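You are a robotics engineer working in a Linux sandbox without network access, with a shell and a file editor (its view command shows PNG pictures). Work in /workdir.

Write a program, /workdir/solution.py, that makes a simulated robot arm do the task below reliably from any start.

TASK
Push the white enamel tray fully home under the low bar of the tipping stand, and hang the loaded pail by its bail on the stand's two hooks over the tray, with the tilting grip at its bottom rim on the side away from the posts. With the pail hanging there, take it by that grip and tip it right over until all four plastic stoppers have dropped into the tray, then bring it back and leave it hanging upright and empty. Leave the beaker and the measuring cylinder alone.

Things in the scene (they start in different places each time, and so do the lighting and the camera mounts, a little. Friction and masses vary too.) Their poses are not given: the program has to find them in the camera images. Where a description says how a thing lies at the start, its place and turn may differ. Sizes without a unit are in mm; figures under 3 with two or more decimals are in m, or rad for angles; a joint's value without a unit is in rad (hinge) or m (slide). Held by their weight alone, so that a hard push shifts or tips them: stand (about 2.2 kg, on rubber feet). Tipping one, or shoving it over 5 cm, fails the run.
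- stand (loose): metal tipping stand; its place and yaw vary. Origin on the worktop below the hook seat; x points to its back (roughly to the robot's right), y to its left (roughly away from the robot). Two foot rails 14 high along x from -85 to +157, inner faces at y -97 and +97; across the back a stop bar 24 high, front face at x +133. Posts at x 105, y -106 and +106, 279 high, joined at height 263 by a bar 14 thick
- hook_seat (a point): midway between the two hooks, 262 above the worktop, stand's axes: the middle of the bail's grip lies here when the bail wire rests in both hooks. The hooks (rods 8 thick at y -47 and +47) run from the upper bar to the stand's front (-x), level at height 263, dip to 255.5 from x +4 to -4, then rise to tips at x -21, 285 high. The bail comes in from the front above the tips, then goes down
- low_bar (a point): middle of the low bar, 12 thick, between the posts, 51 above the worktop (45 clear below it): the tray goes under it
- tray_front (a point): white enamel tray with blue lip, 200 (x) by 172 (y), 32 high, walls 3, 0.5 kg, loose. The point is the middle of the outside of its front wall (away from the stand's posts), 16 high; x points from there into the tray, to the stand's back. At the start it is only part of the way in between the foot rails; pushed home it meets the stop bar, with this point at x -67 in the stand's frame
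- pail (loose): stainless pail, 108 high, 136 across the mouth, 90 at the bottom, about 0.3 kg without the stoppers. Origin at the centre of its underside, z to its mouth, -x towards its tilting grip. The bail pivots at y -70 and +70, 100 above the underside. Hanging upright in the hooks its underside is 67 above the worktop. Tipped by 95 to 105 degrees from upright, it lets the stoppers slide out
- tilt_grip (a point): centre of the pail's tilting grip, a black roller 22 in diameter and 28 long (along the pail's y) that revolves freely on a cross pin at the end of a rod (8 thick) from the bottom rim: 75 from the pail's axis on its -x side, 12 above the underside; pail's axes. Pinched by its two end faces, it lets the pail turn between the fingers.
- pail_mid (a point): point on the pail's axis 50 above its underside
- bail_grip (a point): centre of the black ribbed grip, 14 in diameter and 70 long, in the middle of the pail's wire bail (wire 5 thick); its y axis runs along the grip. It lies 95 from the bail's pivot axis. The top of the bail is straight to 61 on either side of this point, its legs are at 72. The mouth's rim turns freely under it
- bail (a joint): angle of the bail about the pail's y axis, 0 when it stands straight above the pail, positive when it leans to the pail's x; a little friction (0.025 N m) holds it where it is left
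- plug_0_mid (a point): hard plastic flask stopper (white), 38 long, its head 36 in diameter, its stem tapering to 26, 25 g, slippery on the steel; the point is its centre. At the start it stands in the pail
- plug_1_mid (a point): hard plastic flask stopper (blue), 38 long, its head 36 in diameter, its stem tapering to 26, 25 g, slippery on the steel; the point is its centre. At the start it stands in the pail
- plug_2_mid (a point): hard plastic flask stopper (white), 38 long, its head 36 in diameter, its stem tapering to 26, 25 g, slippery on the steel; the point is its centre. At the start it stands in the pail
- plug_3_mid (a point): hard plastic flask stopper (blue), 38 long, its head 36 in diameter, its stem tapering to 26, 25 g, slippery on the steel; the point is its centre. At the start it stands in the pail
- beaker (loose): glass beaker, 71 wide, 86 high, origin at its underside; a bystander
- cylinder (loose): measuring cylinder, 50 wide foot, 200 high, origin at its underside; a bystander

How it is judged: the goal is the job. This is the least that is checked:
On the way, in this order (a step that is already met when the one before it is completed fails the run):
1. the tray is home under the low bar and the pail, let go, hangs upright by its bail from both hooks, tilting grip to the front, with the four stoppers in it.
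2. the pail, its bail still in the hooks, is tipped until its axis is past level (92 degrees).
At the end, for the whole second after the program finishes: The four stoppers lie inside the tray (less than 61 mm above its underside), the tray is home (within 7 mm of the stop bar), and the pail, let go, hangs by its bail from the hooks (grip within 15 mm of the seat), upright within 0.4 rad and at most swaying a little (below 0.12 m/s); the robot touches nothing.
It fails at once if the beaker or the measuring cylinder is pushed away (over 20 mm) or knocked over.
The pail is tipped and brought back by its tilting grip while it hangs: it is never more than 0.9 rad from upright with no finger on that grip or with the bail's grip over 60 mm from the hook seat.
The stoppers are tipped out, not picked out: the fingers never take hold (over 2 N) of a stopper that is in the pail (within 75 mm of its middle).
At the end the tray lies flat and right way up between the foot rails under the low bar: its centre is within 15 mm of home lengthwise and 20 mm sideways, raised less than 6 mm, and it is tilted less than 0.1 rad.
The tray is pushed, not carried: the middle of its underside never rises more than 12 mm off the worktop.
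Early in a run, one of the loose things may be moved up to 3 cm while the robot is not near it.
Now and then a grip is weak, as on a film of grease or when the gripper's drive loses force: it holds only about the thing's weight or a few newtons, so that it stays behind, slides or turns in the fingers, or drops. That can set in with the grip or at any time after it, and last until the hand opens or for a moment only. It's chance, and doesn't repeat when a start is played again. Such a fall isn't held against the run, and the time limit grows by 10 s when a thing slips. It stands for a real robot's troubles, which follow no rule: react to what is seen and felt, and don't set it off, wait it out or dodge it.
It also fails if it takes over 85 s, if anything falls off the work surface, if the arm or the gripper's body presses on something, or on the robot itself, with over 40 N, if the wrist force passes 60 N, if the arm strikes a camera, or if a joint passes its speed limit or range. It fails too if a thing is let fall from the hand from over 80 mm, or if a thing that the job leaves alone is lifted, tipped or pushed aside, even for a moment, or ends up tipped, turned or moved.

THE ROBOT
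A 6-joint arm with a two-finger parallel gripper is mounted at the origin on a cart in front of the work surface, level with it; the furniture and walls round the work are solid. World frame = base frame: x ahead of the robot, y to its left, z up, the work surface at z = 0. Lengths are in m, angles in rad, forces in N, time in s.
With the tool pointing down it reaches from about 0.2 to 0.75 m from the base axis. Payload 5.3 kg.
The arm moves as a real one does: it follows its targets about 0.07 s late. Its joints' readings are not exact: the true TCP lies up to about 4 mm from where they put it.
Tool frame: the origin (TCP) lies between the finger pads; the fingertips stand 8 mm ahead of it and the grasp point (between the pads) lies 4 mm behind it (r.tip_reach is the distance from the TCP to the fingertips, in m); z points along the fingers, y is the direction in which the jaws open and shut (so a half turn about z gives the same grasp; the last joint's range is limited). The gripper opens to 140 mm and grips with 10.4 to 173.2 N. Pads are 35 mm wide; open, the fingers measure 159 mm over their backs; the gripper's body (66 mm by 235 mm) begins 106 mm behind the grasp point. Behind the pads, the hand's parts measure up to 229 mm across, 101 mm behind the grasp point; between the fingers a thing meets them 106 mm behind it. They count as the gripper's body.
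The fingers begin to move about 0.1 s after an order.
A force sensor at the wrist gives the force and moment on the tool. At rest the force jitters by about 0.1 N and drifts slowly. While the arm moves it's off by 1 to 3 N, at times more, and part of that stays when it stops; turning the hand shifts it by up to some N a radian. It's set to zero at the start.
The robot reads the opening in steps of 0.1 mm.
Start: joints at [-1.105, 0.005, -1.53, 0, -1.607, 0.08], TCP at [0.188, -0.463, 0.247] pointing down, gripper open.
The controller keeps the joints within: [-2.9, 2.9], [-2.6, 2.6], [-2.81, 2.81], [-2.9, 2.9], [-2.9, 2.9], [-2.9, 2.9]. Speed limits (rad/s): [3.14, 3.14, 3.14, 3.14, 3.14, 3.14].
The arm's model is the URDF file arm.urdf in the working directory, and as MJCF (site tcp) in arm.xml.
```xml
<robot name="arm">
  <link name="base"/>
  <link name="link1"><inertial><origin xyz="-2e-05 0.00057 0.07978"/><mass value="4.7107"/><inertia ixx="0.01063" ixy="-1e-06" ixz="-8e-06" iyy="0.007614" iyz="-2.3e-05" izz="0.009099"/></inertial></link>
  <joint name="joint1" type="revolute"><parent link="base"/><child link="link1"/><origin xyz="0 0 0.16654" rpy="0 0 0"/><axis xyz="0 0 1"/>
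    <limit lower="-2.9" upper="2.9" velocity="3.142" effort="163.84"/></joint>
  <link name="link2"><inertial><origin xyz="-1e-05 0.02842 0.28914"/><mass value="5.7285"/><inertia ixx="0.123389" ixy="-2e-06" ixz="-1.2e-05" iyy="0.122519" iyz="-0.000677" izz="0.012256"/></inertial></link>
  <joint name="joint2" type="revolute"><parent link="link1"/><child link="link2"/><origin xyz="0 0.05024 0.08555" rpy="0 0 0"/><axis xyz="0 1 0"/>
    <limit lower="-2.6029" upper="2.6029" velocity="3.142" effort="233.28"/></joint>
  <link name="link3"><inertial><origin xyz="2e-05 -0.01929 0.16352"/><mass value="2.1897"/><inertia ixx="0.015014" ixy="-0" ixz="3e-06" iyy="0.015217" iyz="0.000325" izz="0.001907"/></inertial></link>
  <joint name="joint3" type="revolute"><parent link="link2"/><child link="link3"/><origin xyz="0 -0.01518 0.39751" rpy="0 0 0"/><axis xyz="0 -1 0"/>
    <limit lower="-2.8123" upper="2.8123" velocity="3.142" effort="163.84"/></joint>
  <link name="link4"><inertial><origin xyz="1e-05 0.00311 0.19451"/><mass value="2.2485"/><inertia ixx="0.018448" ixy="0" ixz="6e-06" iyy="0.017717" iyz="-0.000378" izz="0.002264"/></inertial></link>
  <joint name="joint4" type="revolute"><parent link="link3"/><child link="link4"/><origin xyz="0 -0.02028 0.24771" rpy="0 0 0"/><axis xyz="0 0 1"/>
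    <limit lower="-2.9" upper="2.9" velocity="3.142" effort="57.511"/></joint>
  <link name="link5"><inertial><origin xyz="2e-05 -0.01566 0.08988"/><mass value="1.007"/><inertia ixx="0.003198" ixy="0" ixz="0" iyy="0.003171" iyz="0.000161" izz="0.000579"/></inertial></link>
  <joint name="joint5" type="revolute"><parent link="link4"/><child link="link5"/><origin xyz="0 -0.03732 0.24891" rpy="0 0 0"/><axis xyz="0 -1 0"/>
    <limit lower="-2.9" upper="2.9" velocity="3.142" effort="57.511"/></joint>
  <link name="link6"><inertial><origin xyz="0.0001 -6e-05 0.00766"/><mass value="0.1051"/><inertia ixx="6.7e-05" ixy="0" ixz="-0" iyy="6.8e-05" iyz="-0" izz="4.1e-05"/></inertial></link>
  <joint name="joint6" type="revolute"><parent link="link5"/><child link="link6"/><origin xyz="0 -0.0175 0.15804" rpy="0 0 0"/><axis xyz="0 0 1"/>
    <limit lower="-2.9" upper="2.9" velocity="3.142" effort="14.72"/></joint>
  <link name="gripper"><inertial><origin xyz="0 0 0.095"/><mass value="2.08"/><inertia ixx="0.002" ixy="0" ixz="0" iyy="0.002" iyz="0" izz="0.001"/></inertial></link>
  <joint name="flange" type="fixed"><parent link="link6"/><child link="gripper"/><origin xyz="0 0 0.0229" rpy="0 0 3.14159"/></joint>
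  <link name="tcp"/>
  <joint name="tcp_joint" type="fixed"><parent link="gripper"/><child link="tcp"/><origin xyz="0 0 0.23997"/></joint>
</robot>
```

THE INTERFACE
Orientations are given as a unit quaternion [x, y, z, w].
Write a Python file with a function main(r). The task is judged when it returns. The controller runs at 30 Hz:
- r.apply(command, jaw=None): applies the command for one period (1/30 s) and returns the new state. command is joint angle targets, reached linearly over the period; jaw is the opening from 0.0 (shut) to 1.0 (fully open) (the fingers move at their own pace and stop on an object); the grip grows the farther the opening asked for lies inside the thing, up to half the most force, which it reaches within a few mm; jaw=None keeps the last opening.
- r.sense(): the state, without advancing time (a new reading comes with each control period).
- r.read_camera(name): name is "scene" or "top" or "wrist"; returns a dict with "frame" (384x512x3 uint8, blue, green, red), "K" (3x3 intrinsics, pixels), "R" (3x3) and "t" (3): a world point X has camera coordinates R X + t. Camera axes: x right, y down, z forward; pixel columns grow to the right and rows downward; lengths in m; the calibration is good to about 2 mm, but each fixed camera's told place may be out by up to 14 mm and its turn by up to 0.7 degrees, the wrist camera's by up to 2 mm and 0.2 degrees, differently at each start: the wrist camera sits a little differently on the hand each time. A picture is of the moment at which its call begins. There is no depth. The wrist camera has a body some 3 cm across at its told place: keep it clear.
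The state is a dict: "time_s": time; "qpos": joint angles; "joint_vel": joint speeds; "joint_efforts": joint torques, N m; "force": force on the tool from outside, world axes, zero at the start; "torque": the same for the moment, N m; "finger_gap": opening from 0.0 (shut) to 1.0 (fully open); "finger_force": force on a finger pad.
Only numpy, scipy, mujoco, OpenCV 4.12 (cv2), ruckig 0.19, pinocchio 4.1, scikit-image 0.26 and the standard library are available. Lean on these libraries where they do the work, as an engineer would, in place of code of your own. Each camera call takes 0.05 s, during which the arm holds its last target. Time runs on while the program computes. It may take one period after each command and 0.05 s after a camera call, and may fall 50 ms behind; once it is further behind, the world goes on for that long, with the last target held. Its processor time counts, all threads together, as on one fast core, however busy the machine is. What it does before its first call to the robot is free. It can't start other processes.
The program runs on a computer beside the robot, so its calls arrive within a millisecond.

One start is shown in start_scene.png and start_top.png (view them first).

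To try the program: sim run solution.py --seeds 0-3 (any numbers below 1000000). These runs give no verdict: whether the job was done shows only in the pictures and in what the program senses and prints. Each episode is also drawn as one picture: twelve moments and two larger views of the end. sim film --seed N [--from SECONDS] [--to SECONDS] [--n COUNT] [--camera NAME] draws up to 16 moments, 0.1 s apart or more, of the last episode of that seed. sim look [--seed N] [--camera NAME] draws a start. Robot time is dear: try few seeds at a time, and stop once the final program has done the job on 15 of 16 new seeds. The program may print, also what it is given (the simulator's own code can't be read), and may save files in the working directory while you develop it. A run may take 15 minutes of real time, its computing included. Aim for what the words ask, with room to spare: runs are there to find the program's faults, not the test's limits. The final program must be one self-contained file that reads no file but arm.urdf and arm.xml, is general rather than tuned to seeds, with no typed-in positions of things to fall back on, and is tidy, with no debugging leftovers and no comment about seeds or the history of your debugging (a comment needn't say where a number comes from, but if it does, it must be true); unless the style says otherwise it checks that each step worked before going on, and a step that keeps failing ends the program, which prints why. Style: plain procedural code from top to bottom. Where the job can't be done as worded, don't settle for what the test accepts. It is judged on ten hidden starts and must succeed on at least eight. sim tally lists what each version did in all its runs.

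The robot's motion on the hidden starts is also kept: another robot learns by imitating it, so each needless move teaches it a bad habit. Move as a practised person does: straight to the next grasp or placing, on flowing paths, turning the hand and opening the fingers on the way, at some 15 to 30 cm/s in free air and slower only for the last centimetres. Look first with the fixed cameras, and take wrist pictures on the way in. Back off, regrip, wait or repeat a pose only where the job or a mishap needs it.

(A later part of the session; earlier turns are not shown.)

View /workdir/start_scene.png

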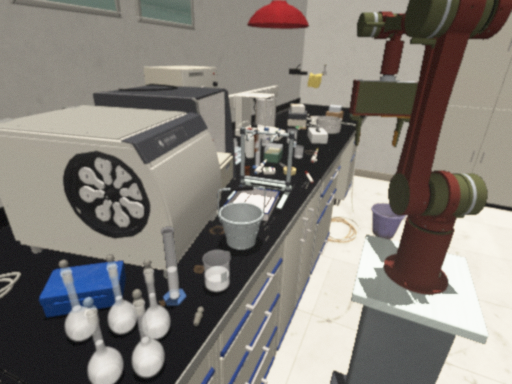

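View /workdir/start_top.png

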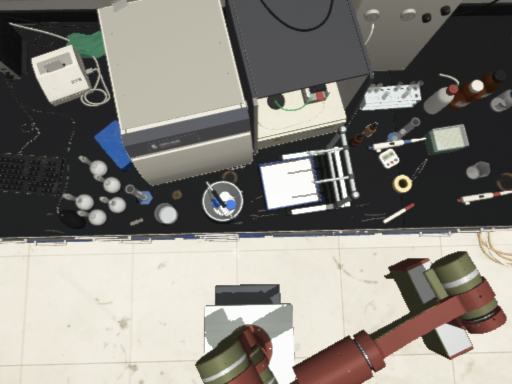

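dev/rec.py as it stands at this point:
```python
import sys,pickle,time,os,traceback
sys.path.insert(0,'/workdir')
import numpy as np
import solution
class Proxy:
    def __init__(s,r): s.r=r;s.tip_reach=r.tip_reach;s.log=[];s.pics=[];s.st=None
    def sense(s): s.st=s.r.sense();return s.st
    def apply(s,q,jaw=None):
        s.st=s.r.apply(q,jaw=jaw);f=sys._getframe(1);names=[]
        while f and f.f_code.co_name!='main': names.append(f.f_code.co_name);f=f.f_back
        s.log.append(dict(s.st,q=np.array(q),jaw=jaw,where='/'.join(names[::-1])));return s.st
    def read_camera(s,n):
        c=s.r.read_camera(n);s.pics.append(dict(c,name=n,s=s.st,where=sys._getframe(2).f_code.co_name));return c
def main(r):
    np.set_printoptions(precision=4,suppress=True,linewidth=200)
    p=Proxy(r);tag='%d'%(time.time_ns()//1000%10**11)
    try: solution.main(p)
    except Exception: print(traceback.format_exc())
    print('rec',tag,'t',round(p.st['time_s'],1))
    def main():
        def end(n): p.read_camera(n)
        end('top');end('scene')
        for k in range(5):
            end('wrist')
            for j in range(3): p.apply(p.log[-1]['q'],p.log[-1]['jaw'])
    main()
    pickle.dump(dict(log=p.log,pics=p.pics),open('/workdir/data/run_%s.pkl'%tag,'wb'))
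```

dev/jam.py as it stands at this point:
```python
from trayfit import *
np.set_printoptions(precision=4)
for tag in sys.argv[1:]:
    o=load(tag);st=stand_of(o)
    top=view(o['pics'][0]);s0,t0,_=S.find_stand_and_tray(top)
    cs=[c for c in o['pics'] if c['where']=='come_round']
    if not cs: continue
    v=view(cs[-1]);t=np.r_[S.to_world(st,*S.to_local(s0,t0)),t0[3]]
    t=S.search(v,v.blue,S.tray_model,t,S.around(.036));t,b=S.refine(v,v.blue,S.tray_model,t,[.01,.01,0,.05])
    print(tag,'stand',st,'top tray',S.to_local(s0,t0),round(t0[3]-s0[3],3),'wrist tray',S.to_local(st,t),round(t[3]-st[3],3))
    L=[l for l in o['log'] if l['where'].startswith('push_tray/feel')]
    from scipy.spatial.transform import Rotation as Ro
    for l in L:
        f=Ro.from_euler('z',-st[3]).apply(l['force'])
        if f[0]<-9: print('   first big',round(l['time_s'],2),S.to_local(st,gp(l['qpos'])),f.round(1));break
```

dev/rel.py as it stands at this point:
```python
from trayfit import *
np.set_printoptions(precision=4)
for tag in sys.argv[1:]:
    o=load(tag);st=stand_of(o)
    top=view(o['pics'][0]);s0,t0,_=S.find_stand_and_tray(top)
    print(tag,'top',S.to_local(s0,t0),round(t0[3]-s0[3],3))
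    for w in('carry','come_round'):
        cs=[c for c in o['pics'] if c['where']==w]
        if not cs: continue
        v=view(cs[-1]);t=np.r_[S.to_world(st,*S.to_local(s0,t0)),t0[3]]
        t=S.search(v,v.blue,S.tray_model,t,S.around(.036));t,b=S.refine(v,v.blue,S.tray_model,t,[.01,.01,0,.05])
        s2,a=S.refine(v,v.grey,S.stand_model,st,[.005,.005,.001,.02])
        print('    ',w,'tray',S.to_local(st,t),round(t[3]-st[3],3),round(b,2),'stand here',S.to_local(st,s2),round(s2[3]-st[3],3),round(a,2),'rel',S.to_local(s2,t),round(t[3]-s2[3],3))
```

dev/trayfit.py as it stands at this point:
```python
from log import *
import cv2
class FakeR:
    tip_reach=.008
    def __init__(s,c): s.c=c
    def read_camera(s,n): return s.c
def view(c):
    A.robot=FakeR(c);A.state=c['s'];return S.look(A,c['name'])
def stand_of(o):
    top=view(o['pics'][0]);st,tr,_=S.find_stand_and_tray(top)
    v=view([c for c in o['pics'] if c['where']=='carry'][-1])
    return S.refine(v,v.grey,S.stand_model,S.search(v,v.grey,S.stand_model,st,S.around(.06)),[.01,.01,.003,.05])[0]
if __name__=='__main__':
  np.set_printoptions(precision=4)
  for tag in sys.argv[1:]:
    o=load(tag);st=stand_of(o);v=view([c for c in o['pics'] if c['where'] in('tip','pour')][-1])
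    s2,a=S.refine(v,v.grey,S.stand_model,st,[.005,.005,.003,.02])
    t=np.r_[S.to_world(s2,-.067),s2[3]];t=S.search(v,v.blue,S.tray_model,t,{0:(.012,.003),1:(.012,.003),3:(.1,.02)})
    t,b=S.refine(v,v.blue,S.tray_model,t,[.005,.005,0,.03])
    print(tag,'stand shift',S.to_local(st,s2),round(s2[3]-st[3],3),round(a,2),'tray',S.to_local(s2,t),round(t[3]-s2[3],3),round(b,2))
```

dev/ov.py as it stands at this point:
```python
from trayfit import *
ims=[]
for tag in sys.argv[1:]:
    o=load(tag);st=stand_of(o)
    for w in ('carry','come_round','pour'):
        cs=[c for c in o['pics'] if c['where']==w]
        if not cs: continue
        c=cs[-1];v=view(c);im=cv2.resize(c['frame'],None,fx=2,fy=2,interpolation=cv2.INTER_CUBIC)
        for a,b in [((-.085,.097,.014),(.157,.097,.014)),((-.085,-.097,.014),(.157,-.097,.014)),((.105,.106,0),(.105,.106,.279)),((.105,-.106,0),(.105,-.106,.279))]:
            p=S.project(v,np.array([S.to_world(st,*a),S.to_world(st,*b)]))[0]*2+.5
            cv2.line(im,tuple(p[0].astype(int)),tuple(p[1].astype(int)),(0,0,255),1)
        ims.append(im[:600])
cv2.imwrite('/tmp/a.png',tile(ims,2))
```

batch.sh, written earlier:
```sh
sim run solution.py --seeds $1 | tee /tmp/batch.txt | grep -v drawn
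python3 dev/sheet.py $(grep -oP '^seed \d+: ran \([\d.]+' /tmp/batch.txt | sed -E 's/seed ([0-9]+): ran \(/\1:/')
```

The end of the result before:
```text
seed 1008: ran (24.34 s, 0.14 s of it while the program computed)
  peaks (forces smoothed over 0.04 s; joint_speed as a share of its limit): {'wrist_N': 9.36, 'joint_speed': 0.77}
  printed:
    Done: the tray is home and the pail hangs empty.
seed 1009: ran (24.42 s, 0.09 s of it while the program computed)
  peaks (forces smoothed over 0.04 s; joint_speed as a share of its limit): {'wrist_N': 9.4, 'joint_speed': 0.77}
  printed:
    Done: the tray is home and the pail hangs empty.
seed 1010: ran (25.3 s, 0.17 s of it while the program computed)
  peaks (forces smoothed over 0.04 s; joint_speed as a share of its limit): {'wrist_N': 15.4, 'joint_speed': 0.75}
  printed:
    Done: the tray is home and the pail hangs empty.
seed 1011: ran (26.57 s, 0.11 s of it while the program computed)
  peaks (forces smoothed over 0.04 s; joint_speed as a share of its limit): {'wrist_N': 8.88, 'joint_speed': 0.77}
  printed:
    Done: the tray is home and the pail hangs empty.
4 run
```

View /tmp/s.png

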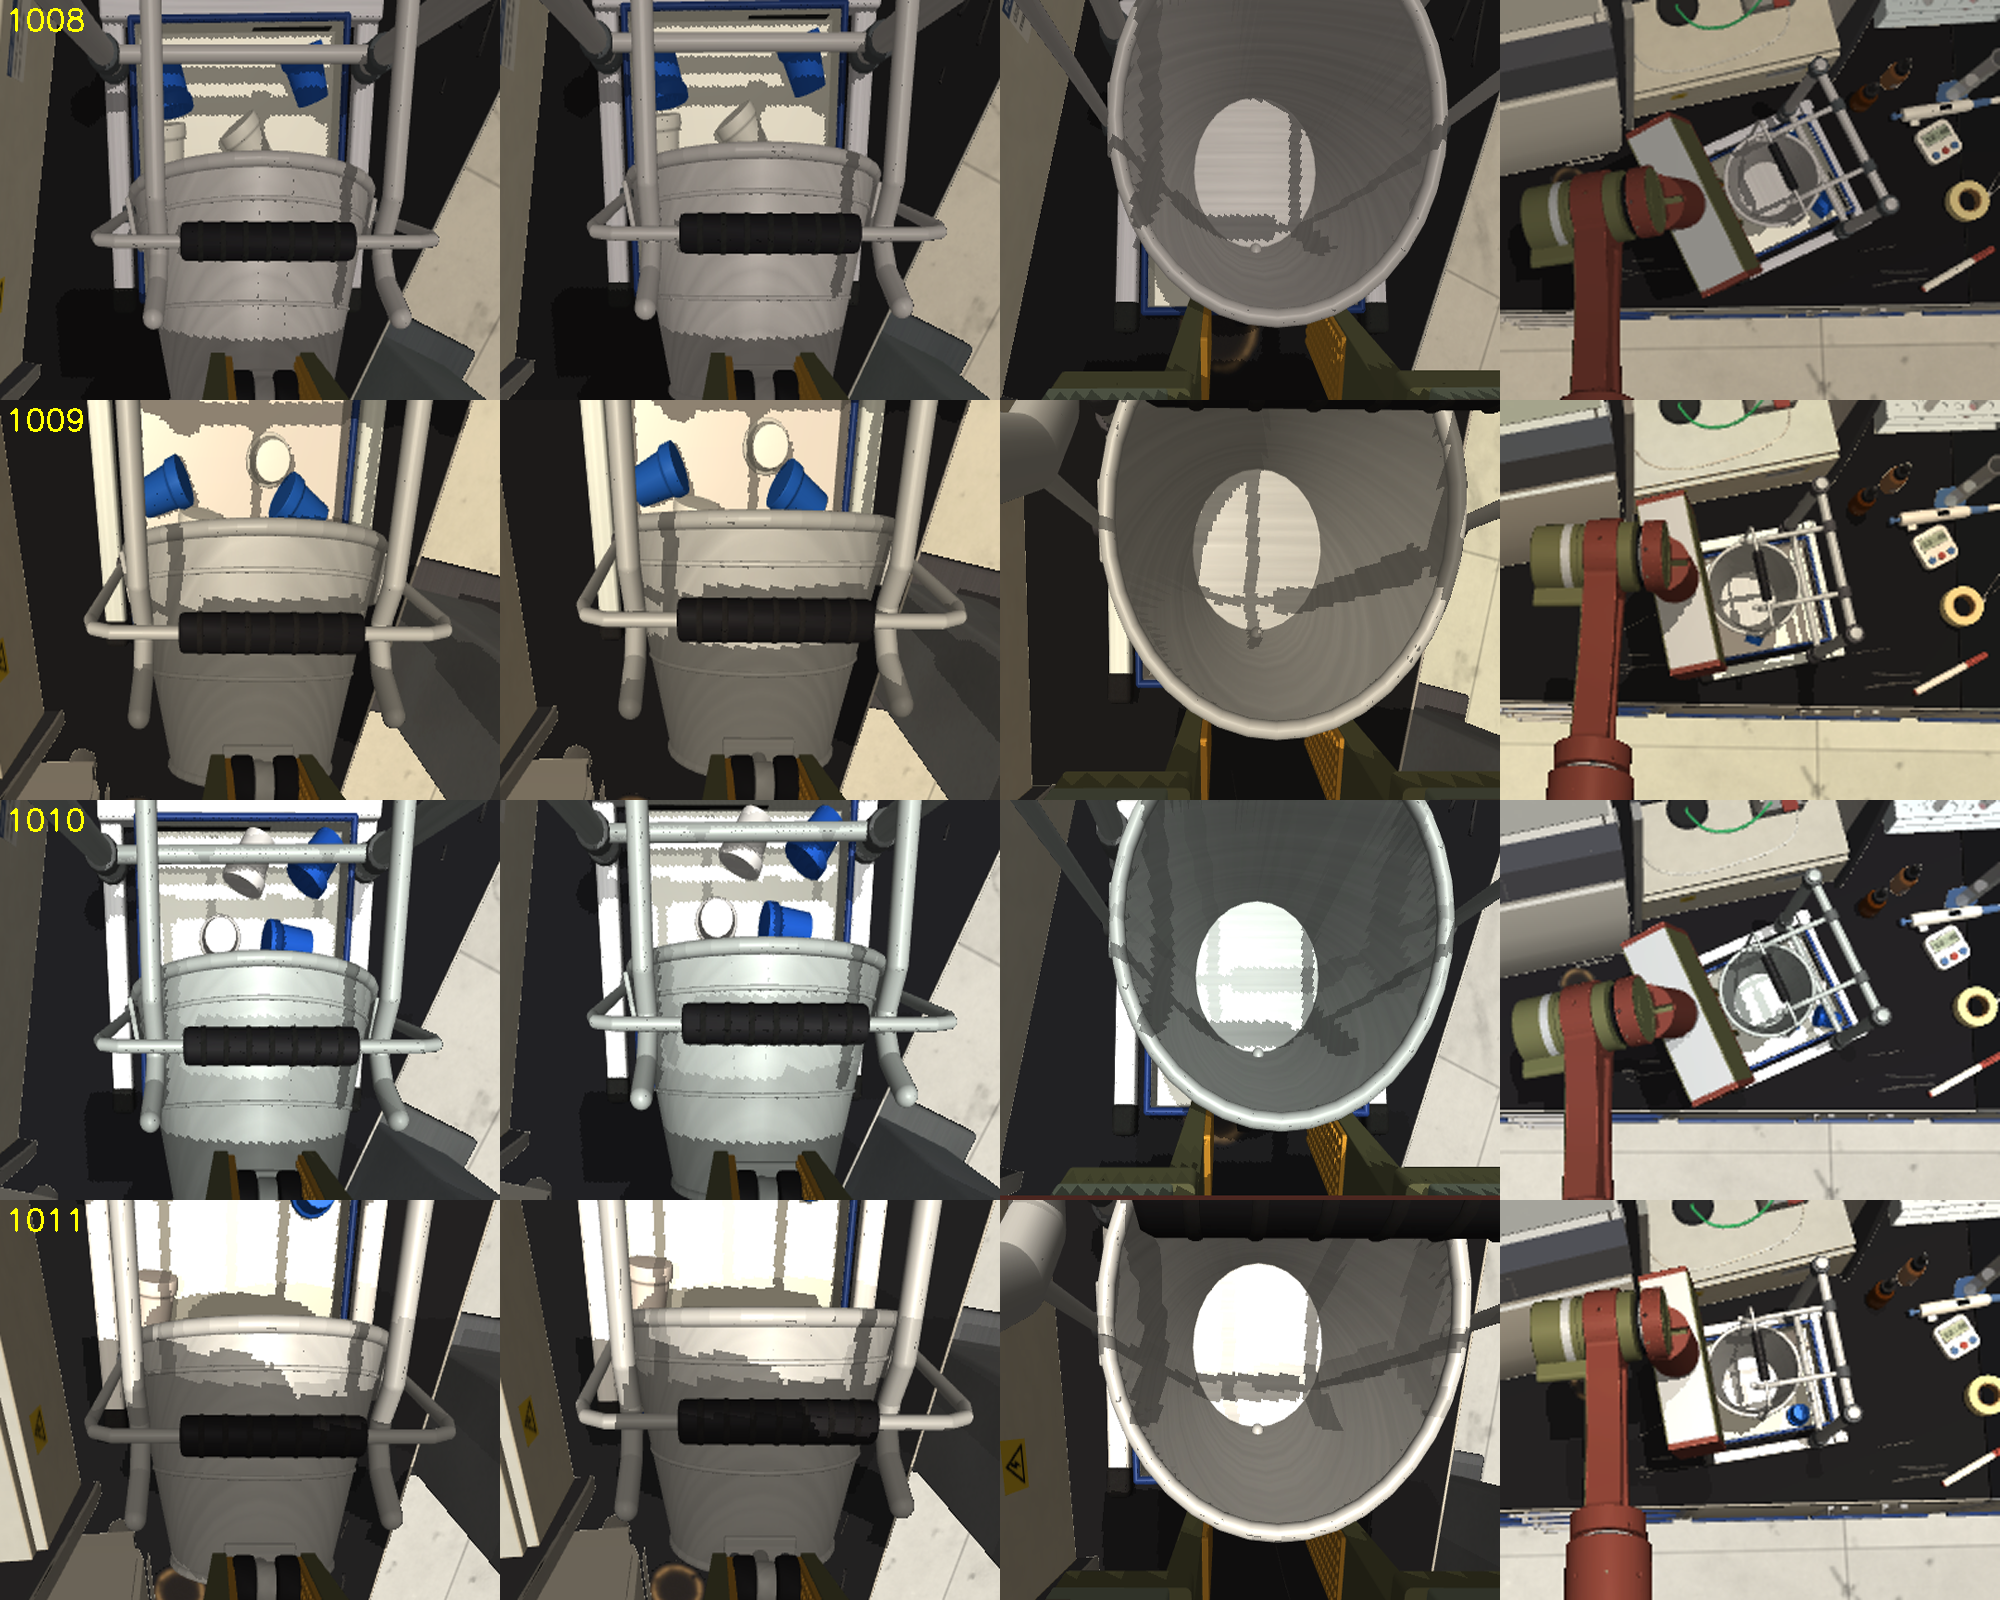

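```bash
cd /workdir && bash dev/batch.sh 1012-1015
```

View /tmp/s.png

```text
seed 1012: ran (24.12 s, 0.09 s of it while the program computed)
  peaks (forces smoothed over 0.04 s; joint_speed as a share of its limit): {'wrist_N': 9.43, 'joint_speed': 0.39}
  printed:
    Stopped: a stopper has bounced out of the tray
seed 1013: ran (24.05 s, 0.08 s of it while the program computed)
  peaks (forces smoothed over 0.04 s; joint_speed as a share of its limit): {'wrist_N': 9.69, 'joint_speed': 0.76}
  printed:
    Done: the tray is home and the pail hangs empty.
seed 1014: ran (25.16 s, 0.12 s of it while the program computed)
  peaks (forces smoothed over 0.04 s; joint_speed as a share of its limit): {'wrist_N': 12.3, 'joint_speed': 0.7}
  printed:
    Done: the tray is home and the pail hangs empty.
seed 1015: ran (18.94 s, 0.23 s of it while the program computed)
  peaks (forces smoothed over 0.04 s; joint_speed as a share of its limit): {'wrist_N': 40.7, 'joint_speed': 0.77}
  printed:
    The tray has not met the stop bar; pushing again on the side that drags.
    The tray has not met the stop bar; pushing again on the side that drags.
    The tray has not met the stop bar; pushing again on the side that drags.
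    The tray has not met the stop bar; pushing again on the side that drags.
    Stopped: the tray does not go home
4 run
```

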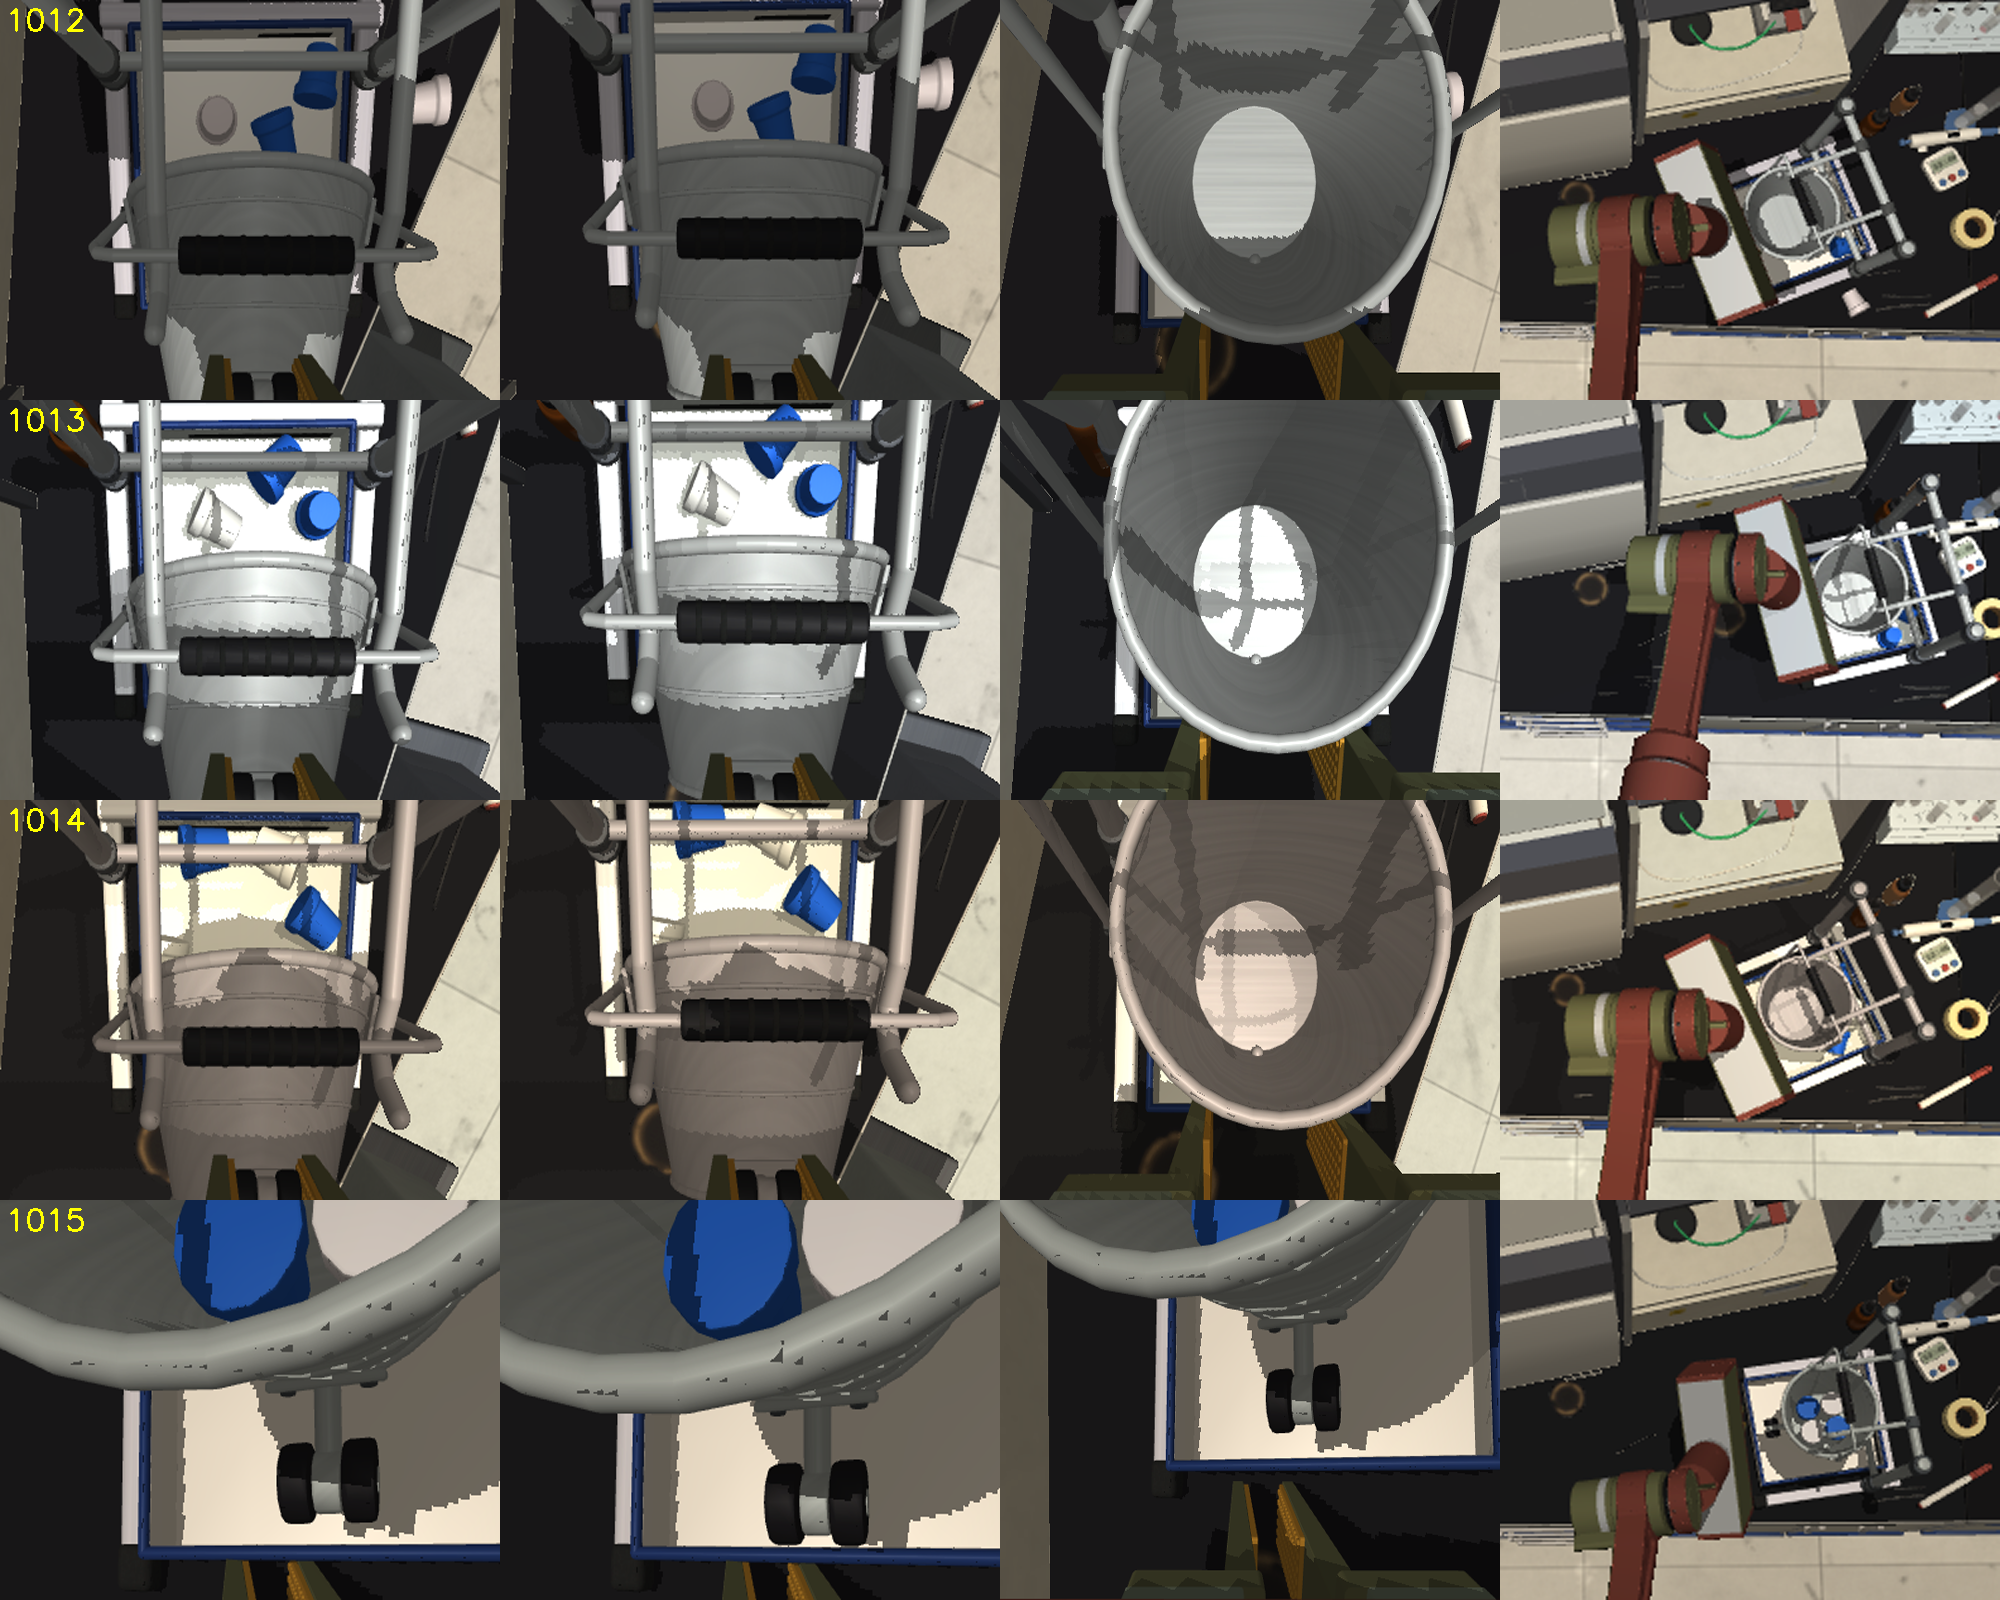

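```bash
cd /workdir && sim run dev/rec.py --seeds 1015 | tee /tmp/r.txt; tag=$(grep -oP 'rec \K\d+' /tmp/r.txt); cd dev; python3 jam.py $tag; python3 rel.py $tag; cat > plog.py <<'E'
from trayfit import *
o=load(sys.argv[1]);st=stand_of(o);print(st)
for l in [l for l in o['log'] if l['where'].startswith('push_tray')][30::int(sys.argv[2])]:
    R=S.Rotation.from_euler('z',-st[3]);p,M=S.forward(A,l['qpos']);a=S.Rotation.from_matrix(M@S.FINGERS_DOWN).as_euler('ZXY')
    print('%.2f'%l['time_s'],(1e3*S.to_local(st,gp(l['qpos']))).round(1),'cmd',(1e3*S.to_local(st,gp(l['q']))).round(1),'yaw %.3f'%(a[0]-st[3]),'F',R.apply(l['force']).round(1),'Mz %.2f'%l['torque'][2],l['where'][10:24])
E
python3 plog.py $tag 2; python3 ov.py $tag
```

View /tmp/a.png

```text
seed 1015: ran (19.66 s, 0.06 s of it while the program computed)
  peaks (forces smoothed over 0.04 s; joint_speed as a share of its limit): {'wrist_N': 38.23, 'joint_speed': 0.77}
  printed:
    The tray has not met the stop bar; pushing again on the side that drags.
    The tray has not met the stop bar; pushing again on the side that drags.
    The tray has not met the stop bar; pushing again on the side that drags.
    The tray has not met the stop bar; pushing again on the side that drags.
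    Stopped: the tray does not go home
    rec 28351006229 t 17.5
seed 1015 drawn, picture: /workdir/pics/film_71_1015.png
1 run
28351006229 stand [ 0.5621 -0.3106  0.0006 -1.4248] top tray [-0.1592 -0.0055  0.    ] 0.007 wrist tray [-0.1783 -0.0034  0.    ] 0.012
   first big 12.64 [-0.1056  0.0003  0.0265] [-24.7   5.6   0.3]
28351006229 top [-0.1592 -0.0055  0.    ] 0.007
     carry tray [-0.1779 -0.0058  0.    ] 0.014 0.68 stand here [-0. -0.  0.] 0.001 0.8 rel [-0.1779 -0.0057 -0.    ] 0.013
     come_round tray [-0.1783 -0.0034  0.    ] 0.012 0.65 stand here [ 0.      0.0016 -0.0001] -0.002 0.28 rel [-0.1783 -0.0053  0.0001] 0.014
[ 0.56 -0.31  0.   -1.42]
11.44 [-205.2   -5.9   41.2] cmd [-210.5   -6.4   30.3] yaw 0.020 F [-0.6 -0.6 -1.4] Mz 0.01 run/step
11.51 [-206.7   -6.    34.6] cmd [-211.    -6.5   27.4] yaw 0.022 F [-0.8 -0.9 -1.1] Mz 0.01 feel_for/run/s
11.57 [-207.5   -5.7   31.4] cmd [-209.2   -6.4   26.9] yaw 0.023 F [ 0.  -0.7 -0.4] Mz -0.01 feel_for/run/s
11.64 [-207.4   -5.6   29.7] cmd [-205.    -6.2   26.9] yaw 0.026 F [-2.   0.5  1.1] Mz 0.14 feel_for/run/s
11.71 [-203.7   -7.6   26.8] cmd [-198.5   -5.9   26.9] yaw 0.034 F [-0.5 -0.9 -1.1] Mz 0.01 feel_for/run/s
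11.78 [-198.1   -8.3   25.5] cmd [-191.2   -5.6   26.9] yaw 0.032 F [-0.1 -0.8  0.2] Mz -0.01 feel_for/run/s
11.84 [-191.7   -7.9   25.2] cmd [-183.9   -5.2   26.9] yaw 0.030 F [-3.3 -1.2  1.2] Mz 0.33 feel_for/run/s
11.91 [-184.8   -7.2   25.2] cmd [-176.6   -4.9   26.9] yaw 0.029 F [-2.2 -1.   0.3] Mz 0.26 feel_for/run/s
11.97 [-177.7   -6.5   25.2] cmd [-169.3   -4.6   26.9] yaw 0.027 F [-1.7 -0.9 -0.9] Mz 0.22 feel_for/run/s
12.04 [-170.7   -5.6   25.3] cmd [-161.9   -4.2   26.9] yaw 0.026 F [-0.8 -0.8 -1.1] Mz 0.20 feel_for/run/s
12.11 [-163.6   -4.5   25.5] cmd [-154.6   -3.9   26.9] yaw 0.025 F [-1.5 -1.  -1. ] Mz 0.18 feel_for/run/s
12.18 [-156.5   -3.2   25.9] cmd [-147.3   -3.6   26.9] yaw 0.024 F [-1.6  0.3 -1.8] Mz 0.19 feel_for/run/s
12.24 [-149.2   -2.6   26. ] cmd [-139.9   -3.2   26.9] yaw 0.023 F [-2.5 -0.6 -0.6] Mz 0.20 feel_for/run/s
12.31 [-141.8   -2.2   26.1] cmd [-132.6   -2.9   26.9] yaw 0.021 F [-2.4 -0.1 -0.9] Mz 0.27 feel_for/run/s
12.38 [-134.5   -1.8   26.2] cmd [-125.3   -2.5   26.9] yaw 0.019 F [-2.4 -1.  -0.4] Mz 0.27 feel_for/run/s
12.44 [-127.1   -1.3   26.3] cmd [-118.    -2.2   26.9] yaw 0.018 F [-2.5 -1.1  0. ] Mz 0.28 feel_for/run/s
12.51 [-119.7   -0.9   26.4] cmd [-110.6   -1.9   26.9] yaw 0.016 F [-3.3 -0.1  0.3] Mz 0.30 feel_for/run/s
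12.57 [-112.4   -0.5   26.4] cmd [-103.3   -1.5   26.9] yaw 0.014 F [-3.1 -0.2  0.2] Mz 0.31 feel_for/run/s
12.64 [-105.6    0.3   26.5] cmd [-96.9  -1.2  26.9] yaw 0.013 F [-24.7   5.6   0.3] Mz 2.87 feel_for/run/s
12.71 [-102.2    1.8   26.4] cmd [-96.9  -1.2  26.9] yaw 0.010 F [-22.9  -0.8   8.1] Mz 2.20 feel_for/pause
12.78 [-101.8    1.9   26.4] cmd [-97.4  -1.2  26.9] yaw 0.010 F [-26.4  -1.5   8.5] Mz 2.36 run/step
12.84 [-101.9    1.9   26.4] cmd [-100.3   -1.2   26.9] yaw 0.010 F [-21.1  -0.2   7.6] Mz 2.03 run/step
12.91 [-103.1    1.5   26. ] cmd [-104.9   -1.2   26.9] yaw 0.004 F [ 0.5 -2.2 -1.1] Mz -0.08 run/step
12.97 [-105.4    1.4   26.1] cmd [-108.2   -1.2   26.9] yaw 0.001 F [0.1 0.6 0.5] Mz 0.03 run/step
13.04 [-107.3    0.7   26. ] cmd [-108.9   -1.1   26.9] yaw 0.001 F [-0.4  0.1  0.5] Mz 0.04 run/step
13.11 [-108.     0.2   25.9] cmd [-108.9   -0.3   26.9] yaw 0.000 F [ 0.  -0.2  0.2] Mz -0.00 run/step
13.18 [-108.3    0.    25.8] cmd [-108.9    2.    26.9] yaw -0.000 F [ 0.5 -0.4  0.6] Mz -0.02 run/step
13.24 [-108.9    0.3   25.6] cmd [-108.9    5.8   26.8] yaw -0.001 F [ 0.  -2.6 -0.1] Mz -0.06 run/step
13.31 [-109.1    3.6   25.9] cmd [-108.9   11.    26.8] yaw -0.001 F [ 0.  -1.4  0.4] Mz -0.04 run/step
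13.38 [-109.     9.6   26.8] cmd [-108.9   16.7   26.9] yaw -0.001 F [ 0.5 -0.1  1.6] Mz -0.01 run/step
13.44 [-108.8   16.1   27.4] cmd [-108.9   22.2   26.8] yaw -0.000 F [0.6 0.  1. ] Mz 0.02 run/step
13.51 [-108.8   22.2   27.6] cmd [-108.9   26.9   26.8] yaw 0.000 F [-0.4 -0.2  0.4] Mz 0.02 run/step
13.57 [-108.8   27.1   27.6] cmd [-108.9   30.1   26.9] yaw 0.000 F [ 0.9 -0.1  0.4] Mz 0.03 run/step
13.64 [-108.9   30.3   27.3] cmd [-108.9   31.7   26.9] yaw 0.000 F [ 0.1 -0.1  0.5] Mz 0.03 run/step
13.71 [-108.9   31.8   27.1] cmd [-108.8   32.2   26.9] yaw -0.000 F [0.3 0.2 0.4] Mz 0.02 feel_for/run/s
13.78 [-108.9   32.2   26.8] cmd [-107.9   32.2   26.9] yaw -0.000 F [ 0.2 -0.5  0.4] Mz -0.01 feel_for/run/s
13.84 [-108.7   32.5   26.8] cmd [-104.9   32.2   26.9] yaw 0.000 F [-2.  -0.   0.3] Mz 0.08 feel_for/run/s
13.91 [-105.5   32.4   27.1] cmd [-100.1   32.2   26.9] yaw 0.007 F [-0.3  0.4  0.3] Mz 0.04 feel_for/run/s
13.97 [-101.7   32.1   27. ] cmd [-95.2  32.2  26.9] yaw 0.008 F [-33.3  -3.4  15.2] Mz 2.68 feel_for/run/s
14.04 [-100.2   32.7   27. ] cmd [-95.2  32.2  26.9] yaw 0.005 F [-27.5  -3.9  15.1] Mz 2.13 feel_for/pause
14.11 [-100.    32.8   27. ] cmd [-95.7  32.2  26.9] yaw 0.005 F [-28.8  -5.3  15.3] Mz 2.09 run/step
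14.18 [-100.    32.8   27. ] cmd [-98.6  32.2  26.9] yaw 0.005 F [-27.6  -5.6  15. ] Mz 1.99 run/step
14.24 [-100.9   33.4   27.1] cmd [-103.2   32.2   26.9] yaw -0.000 F [ 1.  -1.4 -0.9] Mz -0.09 run/step
14.31 [-103.1   34.5   27.1] cmd [-106.5   32.2   26.9] yaw -0.002 F [ 0.  -0.1  0.4] Mz 0.04 run/step
14.38 [-105.2   34.2   26.4] cmd [-107.1   32.2   26.9] yaw -0.002 F [-0.1  0.   0.2] Mz 0.05 feel_for/run/s
14.44 [-105.8   33.4   25.9] cmd [-106.3   32.2   26.9] yaw -0.002 F [ 0.8 -0.9  0.5] Mz -0.02 feel_for/run/s
14.51 [-105.8   33.    25.7] cmd [-103.2   32.2   26.9] yaw -0.002 F [-1.5  0.5  0.7] Mz 0.11 feel_for/run/s
14.57 [-103.2   31.7   25.7] cmd [-98.7  32.2  26.9] yaw 0.004 F [-0.7  0.6  0.6] Mz 0.07 feel_for/run/s
14.64 [-100.    30.1   25.5] cmd [-94.1  32.2  26.9] yaw 0.006 F [-27.7   0.8   6.9] Mz 2.51 feel_for/run/s
14.71 [-98.6  30.3  25.6] cmd [-91.2  32.2  26.9] yaw 0.004 F [-24.5   1.7   3.7] Mz 2.38 feel_for/run/s
14.78 [-96.6  30.2  25.7] cmd [-90.6  32.2  26.9] yaw 0.004 F [-19.7   3.   -0.5] Mz 2.12 feel_for/pause
14.84 [-95.8  30.1  25.8] cmd [-90.6  32.2  26.9] yaw 0.005 F [-19.7   3.4  -1.2] Mz 2.16 run/step
14.91 [-95.9  30.1  25.8] cmd [-92.2  32.2  26.9] yaw 0.005 F [-20.    3.4  -1.3] Mz 2.15 run/step
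14.97 [-96.1  30.2  25.8] cmd [-96.3  32.2  26.9] yaw 0.003 F [-5.2 -0.5 -1.7] Mz 0.52 run/step
15.04 [-97.7  31.6  26.4] cmd [-100.6   32.2   26.9] yaw -0.002 F [ 0.7 -1.  -0.3] Mz -0.04 run/step
15.11 [-99.9  33.   27.2] cmd [-102.5   32.2   26.9] yaw -0.002 F [-0.3  0.4  0.6] Mz 0.06 run/step
15.18 [-101.    33.3   27.4] cmd [-102.6   31.8   26.9] yaw -0.001 F [0.1 0.1 1. ] Mz 0.04 run/step
15.24 [-101.4   32.6   27.1] cmd [-102.6   30.3   26.9] yaw -0.002 F [0.7 0.2 0.6] Mz 0.00 run/step
15.31 [-101.9   31.    27. ] cmd [-102.6   27.2   26.9] yaw -0.002 F [0.3 0.7 0.4] Mz 0.03 run/step
15.38 [-102.7   28.    26.9] cmd [-102.6   22.6   26.8] yaw -0.001 F [0.8 0.4 0.4] Mz 0.02 run/step
15.44 [-103.3   23.5   27.1] cmd [-102.6   16.4   26.9] yaw 0.004 F [0.  0.4 0.2] Mz 0.05 run/step
15.51 [-103.    17.1   27.5] cmd [-102.6    9.3   26.9] yaw 0.007 F [0.3 0.6 0.5] Mz 0.02 run/step
15.57 [-103.     9.8   27.5] cmd [-102.6    1.9   26.9] yaw 0.007 F [0.2 0.5 1.3] Mz 0.01 run/step
15.64 [-103.2    2.1   27.3] cmd [-102.6   -5.4   26.9] yaw 0.005 F [ 0.4 -0.5  0.9] Mz 0.01 run/step
15.71 [-103.1   -5.4   27.3] cmd [-102.6  -12.5   26.9] yaw 0.004 F [0.6 0.4 0.8] Mz -0.01 run/step
15.78 [-103.   -12.4   27.3] cmd [-102.6  -18.6   26.9] yaw 0.003 F [ 0.7 -1.2  0.8] Mz -0.02 run/step
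15.84 [-102.8  -18.4   27.3] cmd [-102.6  -23.1   26.8] yaw 0.002 F [ 0.4 -0.8  0.2] Mz -0.03 run/step
15.91 [-102.7  -23.3   27.1] cmd [-102.6  -26.1   26.9] yaw 0.001 F [ 0.4 -1.2  0.5] Mz -0.04 run/step
15.97 [-102.6  -26.2   27.1] cmd [-102.6  -27.5   26.9] yaw -0.000 F [ 0.3 -1.   0.3] Mz -0.03 run/step
16.04 [-102.5  -27.5   27.1] cmd [-102.3  -27.8   26.9] yaw -0.000 F [ 0.2 -0.8  0.5] Mz -0.00 feel_for/run/s
16.11 [-101.9  -28.    27.1] cmd [-100.5  -27.8   26.9] yaw -0.000 F [-0.7  0.3  0.4] Mz 0.05 feel_for/run/s
16.18 [-100.2  -29.5   26.7] cmd [-96.9 -27.8  26.9] yaw -0.000 F [-0.6  0.5  0.7] Mz 0.05 feel_for/run/s
16.24 [-97.4 -31.8  25.8] cmd [-93.2 -27.8  26.9] yaw -0.001 F [ 0.2 -0.6  0.5] Mz -0.01 feel_for/run/s
16.31 [-95.7 -32.   25.4] cmd [-91.7 -27.8  26.9] yaw -0.003 F [-32.2  -7.4  20.3] Mz 2.21 feel_for/pause
16.38 [-95.7 -31.8  25.4] cmd [-91.8 -27.8  26.9] yaw -0.005 F [-30.8 -11.4  21.2] Mz 1.70 run/step
16.44 [-95.7 -31.8  25.4] cmd [-93.3 -27.8  26.9] yaw -0.005 F [-30.9 -11.2  20.6] Mz 1.72 run/step
16.51 [-96.2 -31.5  25.3] cmd [-97.4 -27.8  26.9] yaw -0.007 F [-3.2 -4.3  1.4] Mz 0.03 run/step
16.57 [-98.  -29.8  26. ] cmd [-101.7  -27.8   26.9] yaw -0.011 F [1.  0.5 0.9] Mz -0.00 run/step
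16.64 [-100.4  -28.7   26.5] cmd [-103.6  -27.8   26.9] yaw -0.010 F [-0.5  0.1  0.9] Mz 0.04 run/step
16.71 [-101.8  -28.1   26.6] cmd [-103.7  -27.4   26.9] yaw -0.007 F [-0.2 -0.5  0.7] Mz 0.02 run/step
16.77 [-102.3  -27.6   26.8] cmd [-103.7  -25.9   26.9] yaw -0.006 F [ 0.6 -0.5  0.8] Mz -0.01 run/step
16.84 [-103.   -27.    26.9] cmd [-103.7  -22.9   26.9] yaw -0.005 F [0.8 0.5 2.6] Mz 0.01 run/step
16.91 [-103.7  -25.5   25.8] cmd [-103.7  -18.2   26.8] yaw -0.004 F [-0.4 -2.1  0.2] Mz -0.06 run/step
16.98 [-103.9  -20.7   25.9] cmd [-103.7  -12.    26.9] yaw -0.004 F [ 0.4 -2.1  0.5] Mz -0.03 run/step
17.04 [-103.9  -13.9   26.4] cmd [-103.7   -4.9   26.9] yaw -0.003 F [ 0.4 -0.3  0.6] Mz -0.01 run/step
17.11 [-103.8   -6.1   26.7] cmd [-103.7    2.4   26.9] yaw -0.002 F [ 0.1 -0.   0.4] Mz -0.01 run/step
17.18 [-103.8    1.8   26.9] cmd [-103.7    9.8   26.9] yaw -0.001 F [-0.8 -1.2  0.4] Mz -0.01 run/step
17.24 [-103.8    9.6   26.8] cmd [-103.7   16.8   26.9] yaw -0.001 F [-0.1 -0.9  0.4] Mz 0.01 run/step
17.31 [-103.8   16.9   26.8] cmd [-103.7   22.9   26.8] yaw -0.001 F [0.1 0.5 0.4] Mz 0.02 run/step
17.38 [-103.9   23.2   26.8] cmd [-103.7   27.5   26.9] yaw -0.000 F [ 0.1 -0.1 -0.1] Mz 0.03 run/step
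17.44 [-103.9   27.9   26.8] cmd [-103.7   30.4   26.9] yaw 0.000 F [0.  0.6 0.6] Mz 0.04 run/step
17.51 [-103.9   30.8   26.8] cmd [-103.7   31.8   26.9] yaw 0.000 F [0.3 0.5 0.7] Mz 0.03 run/step
```

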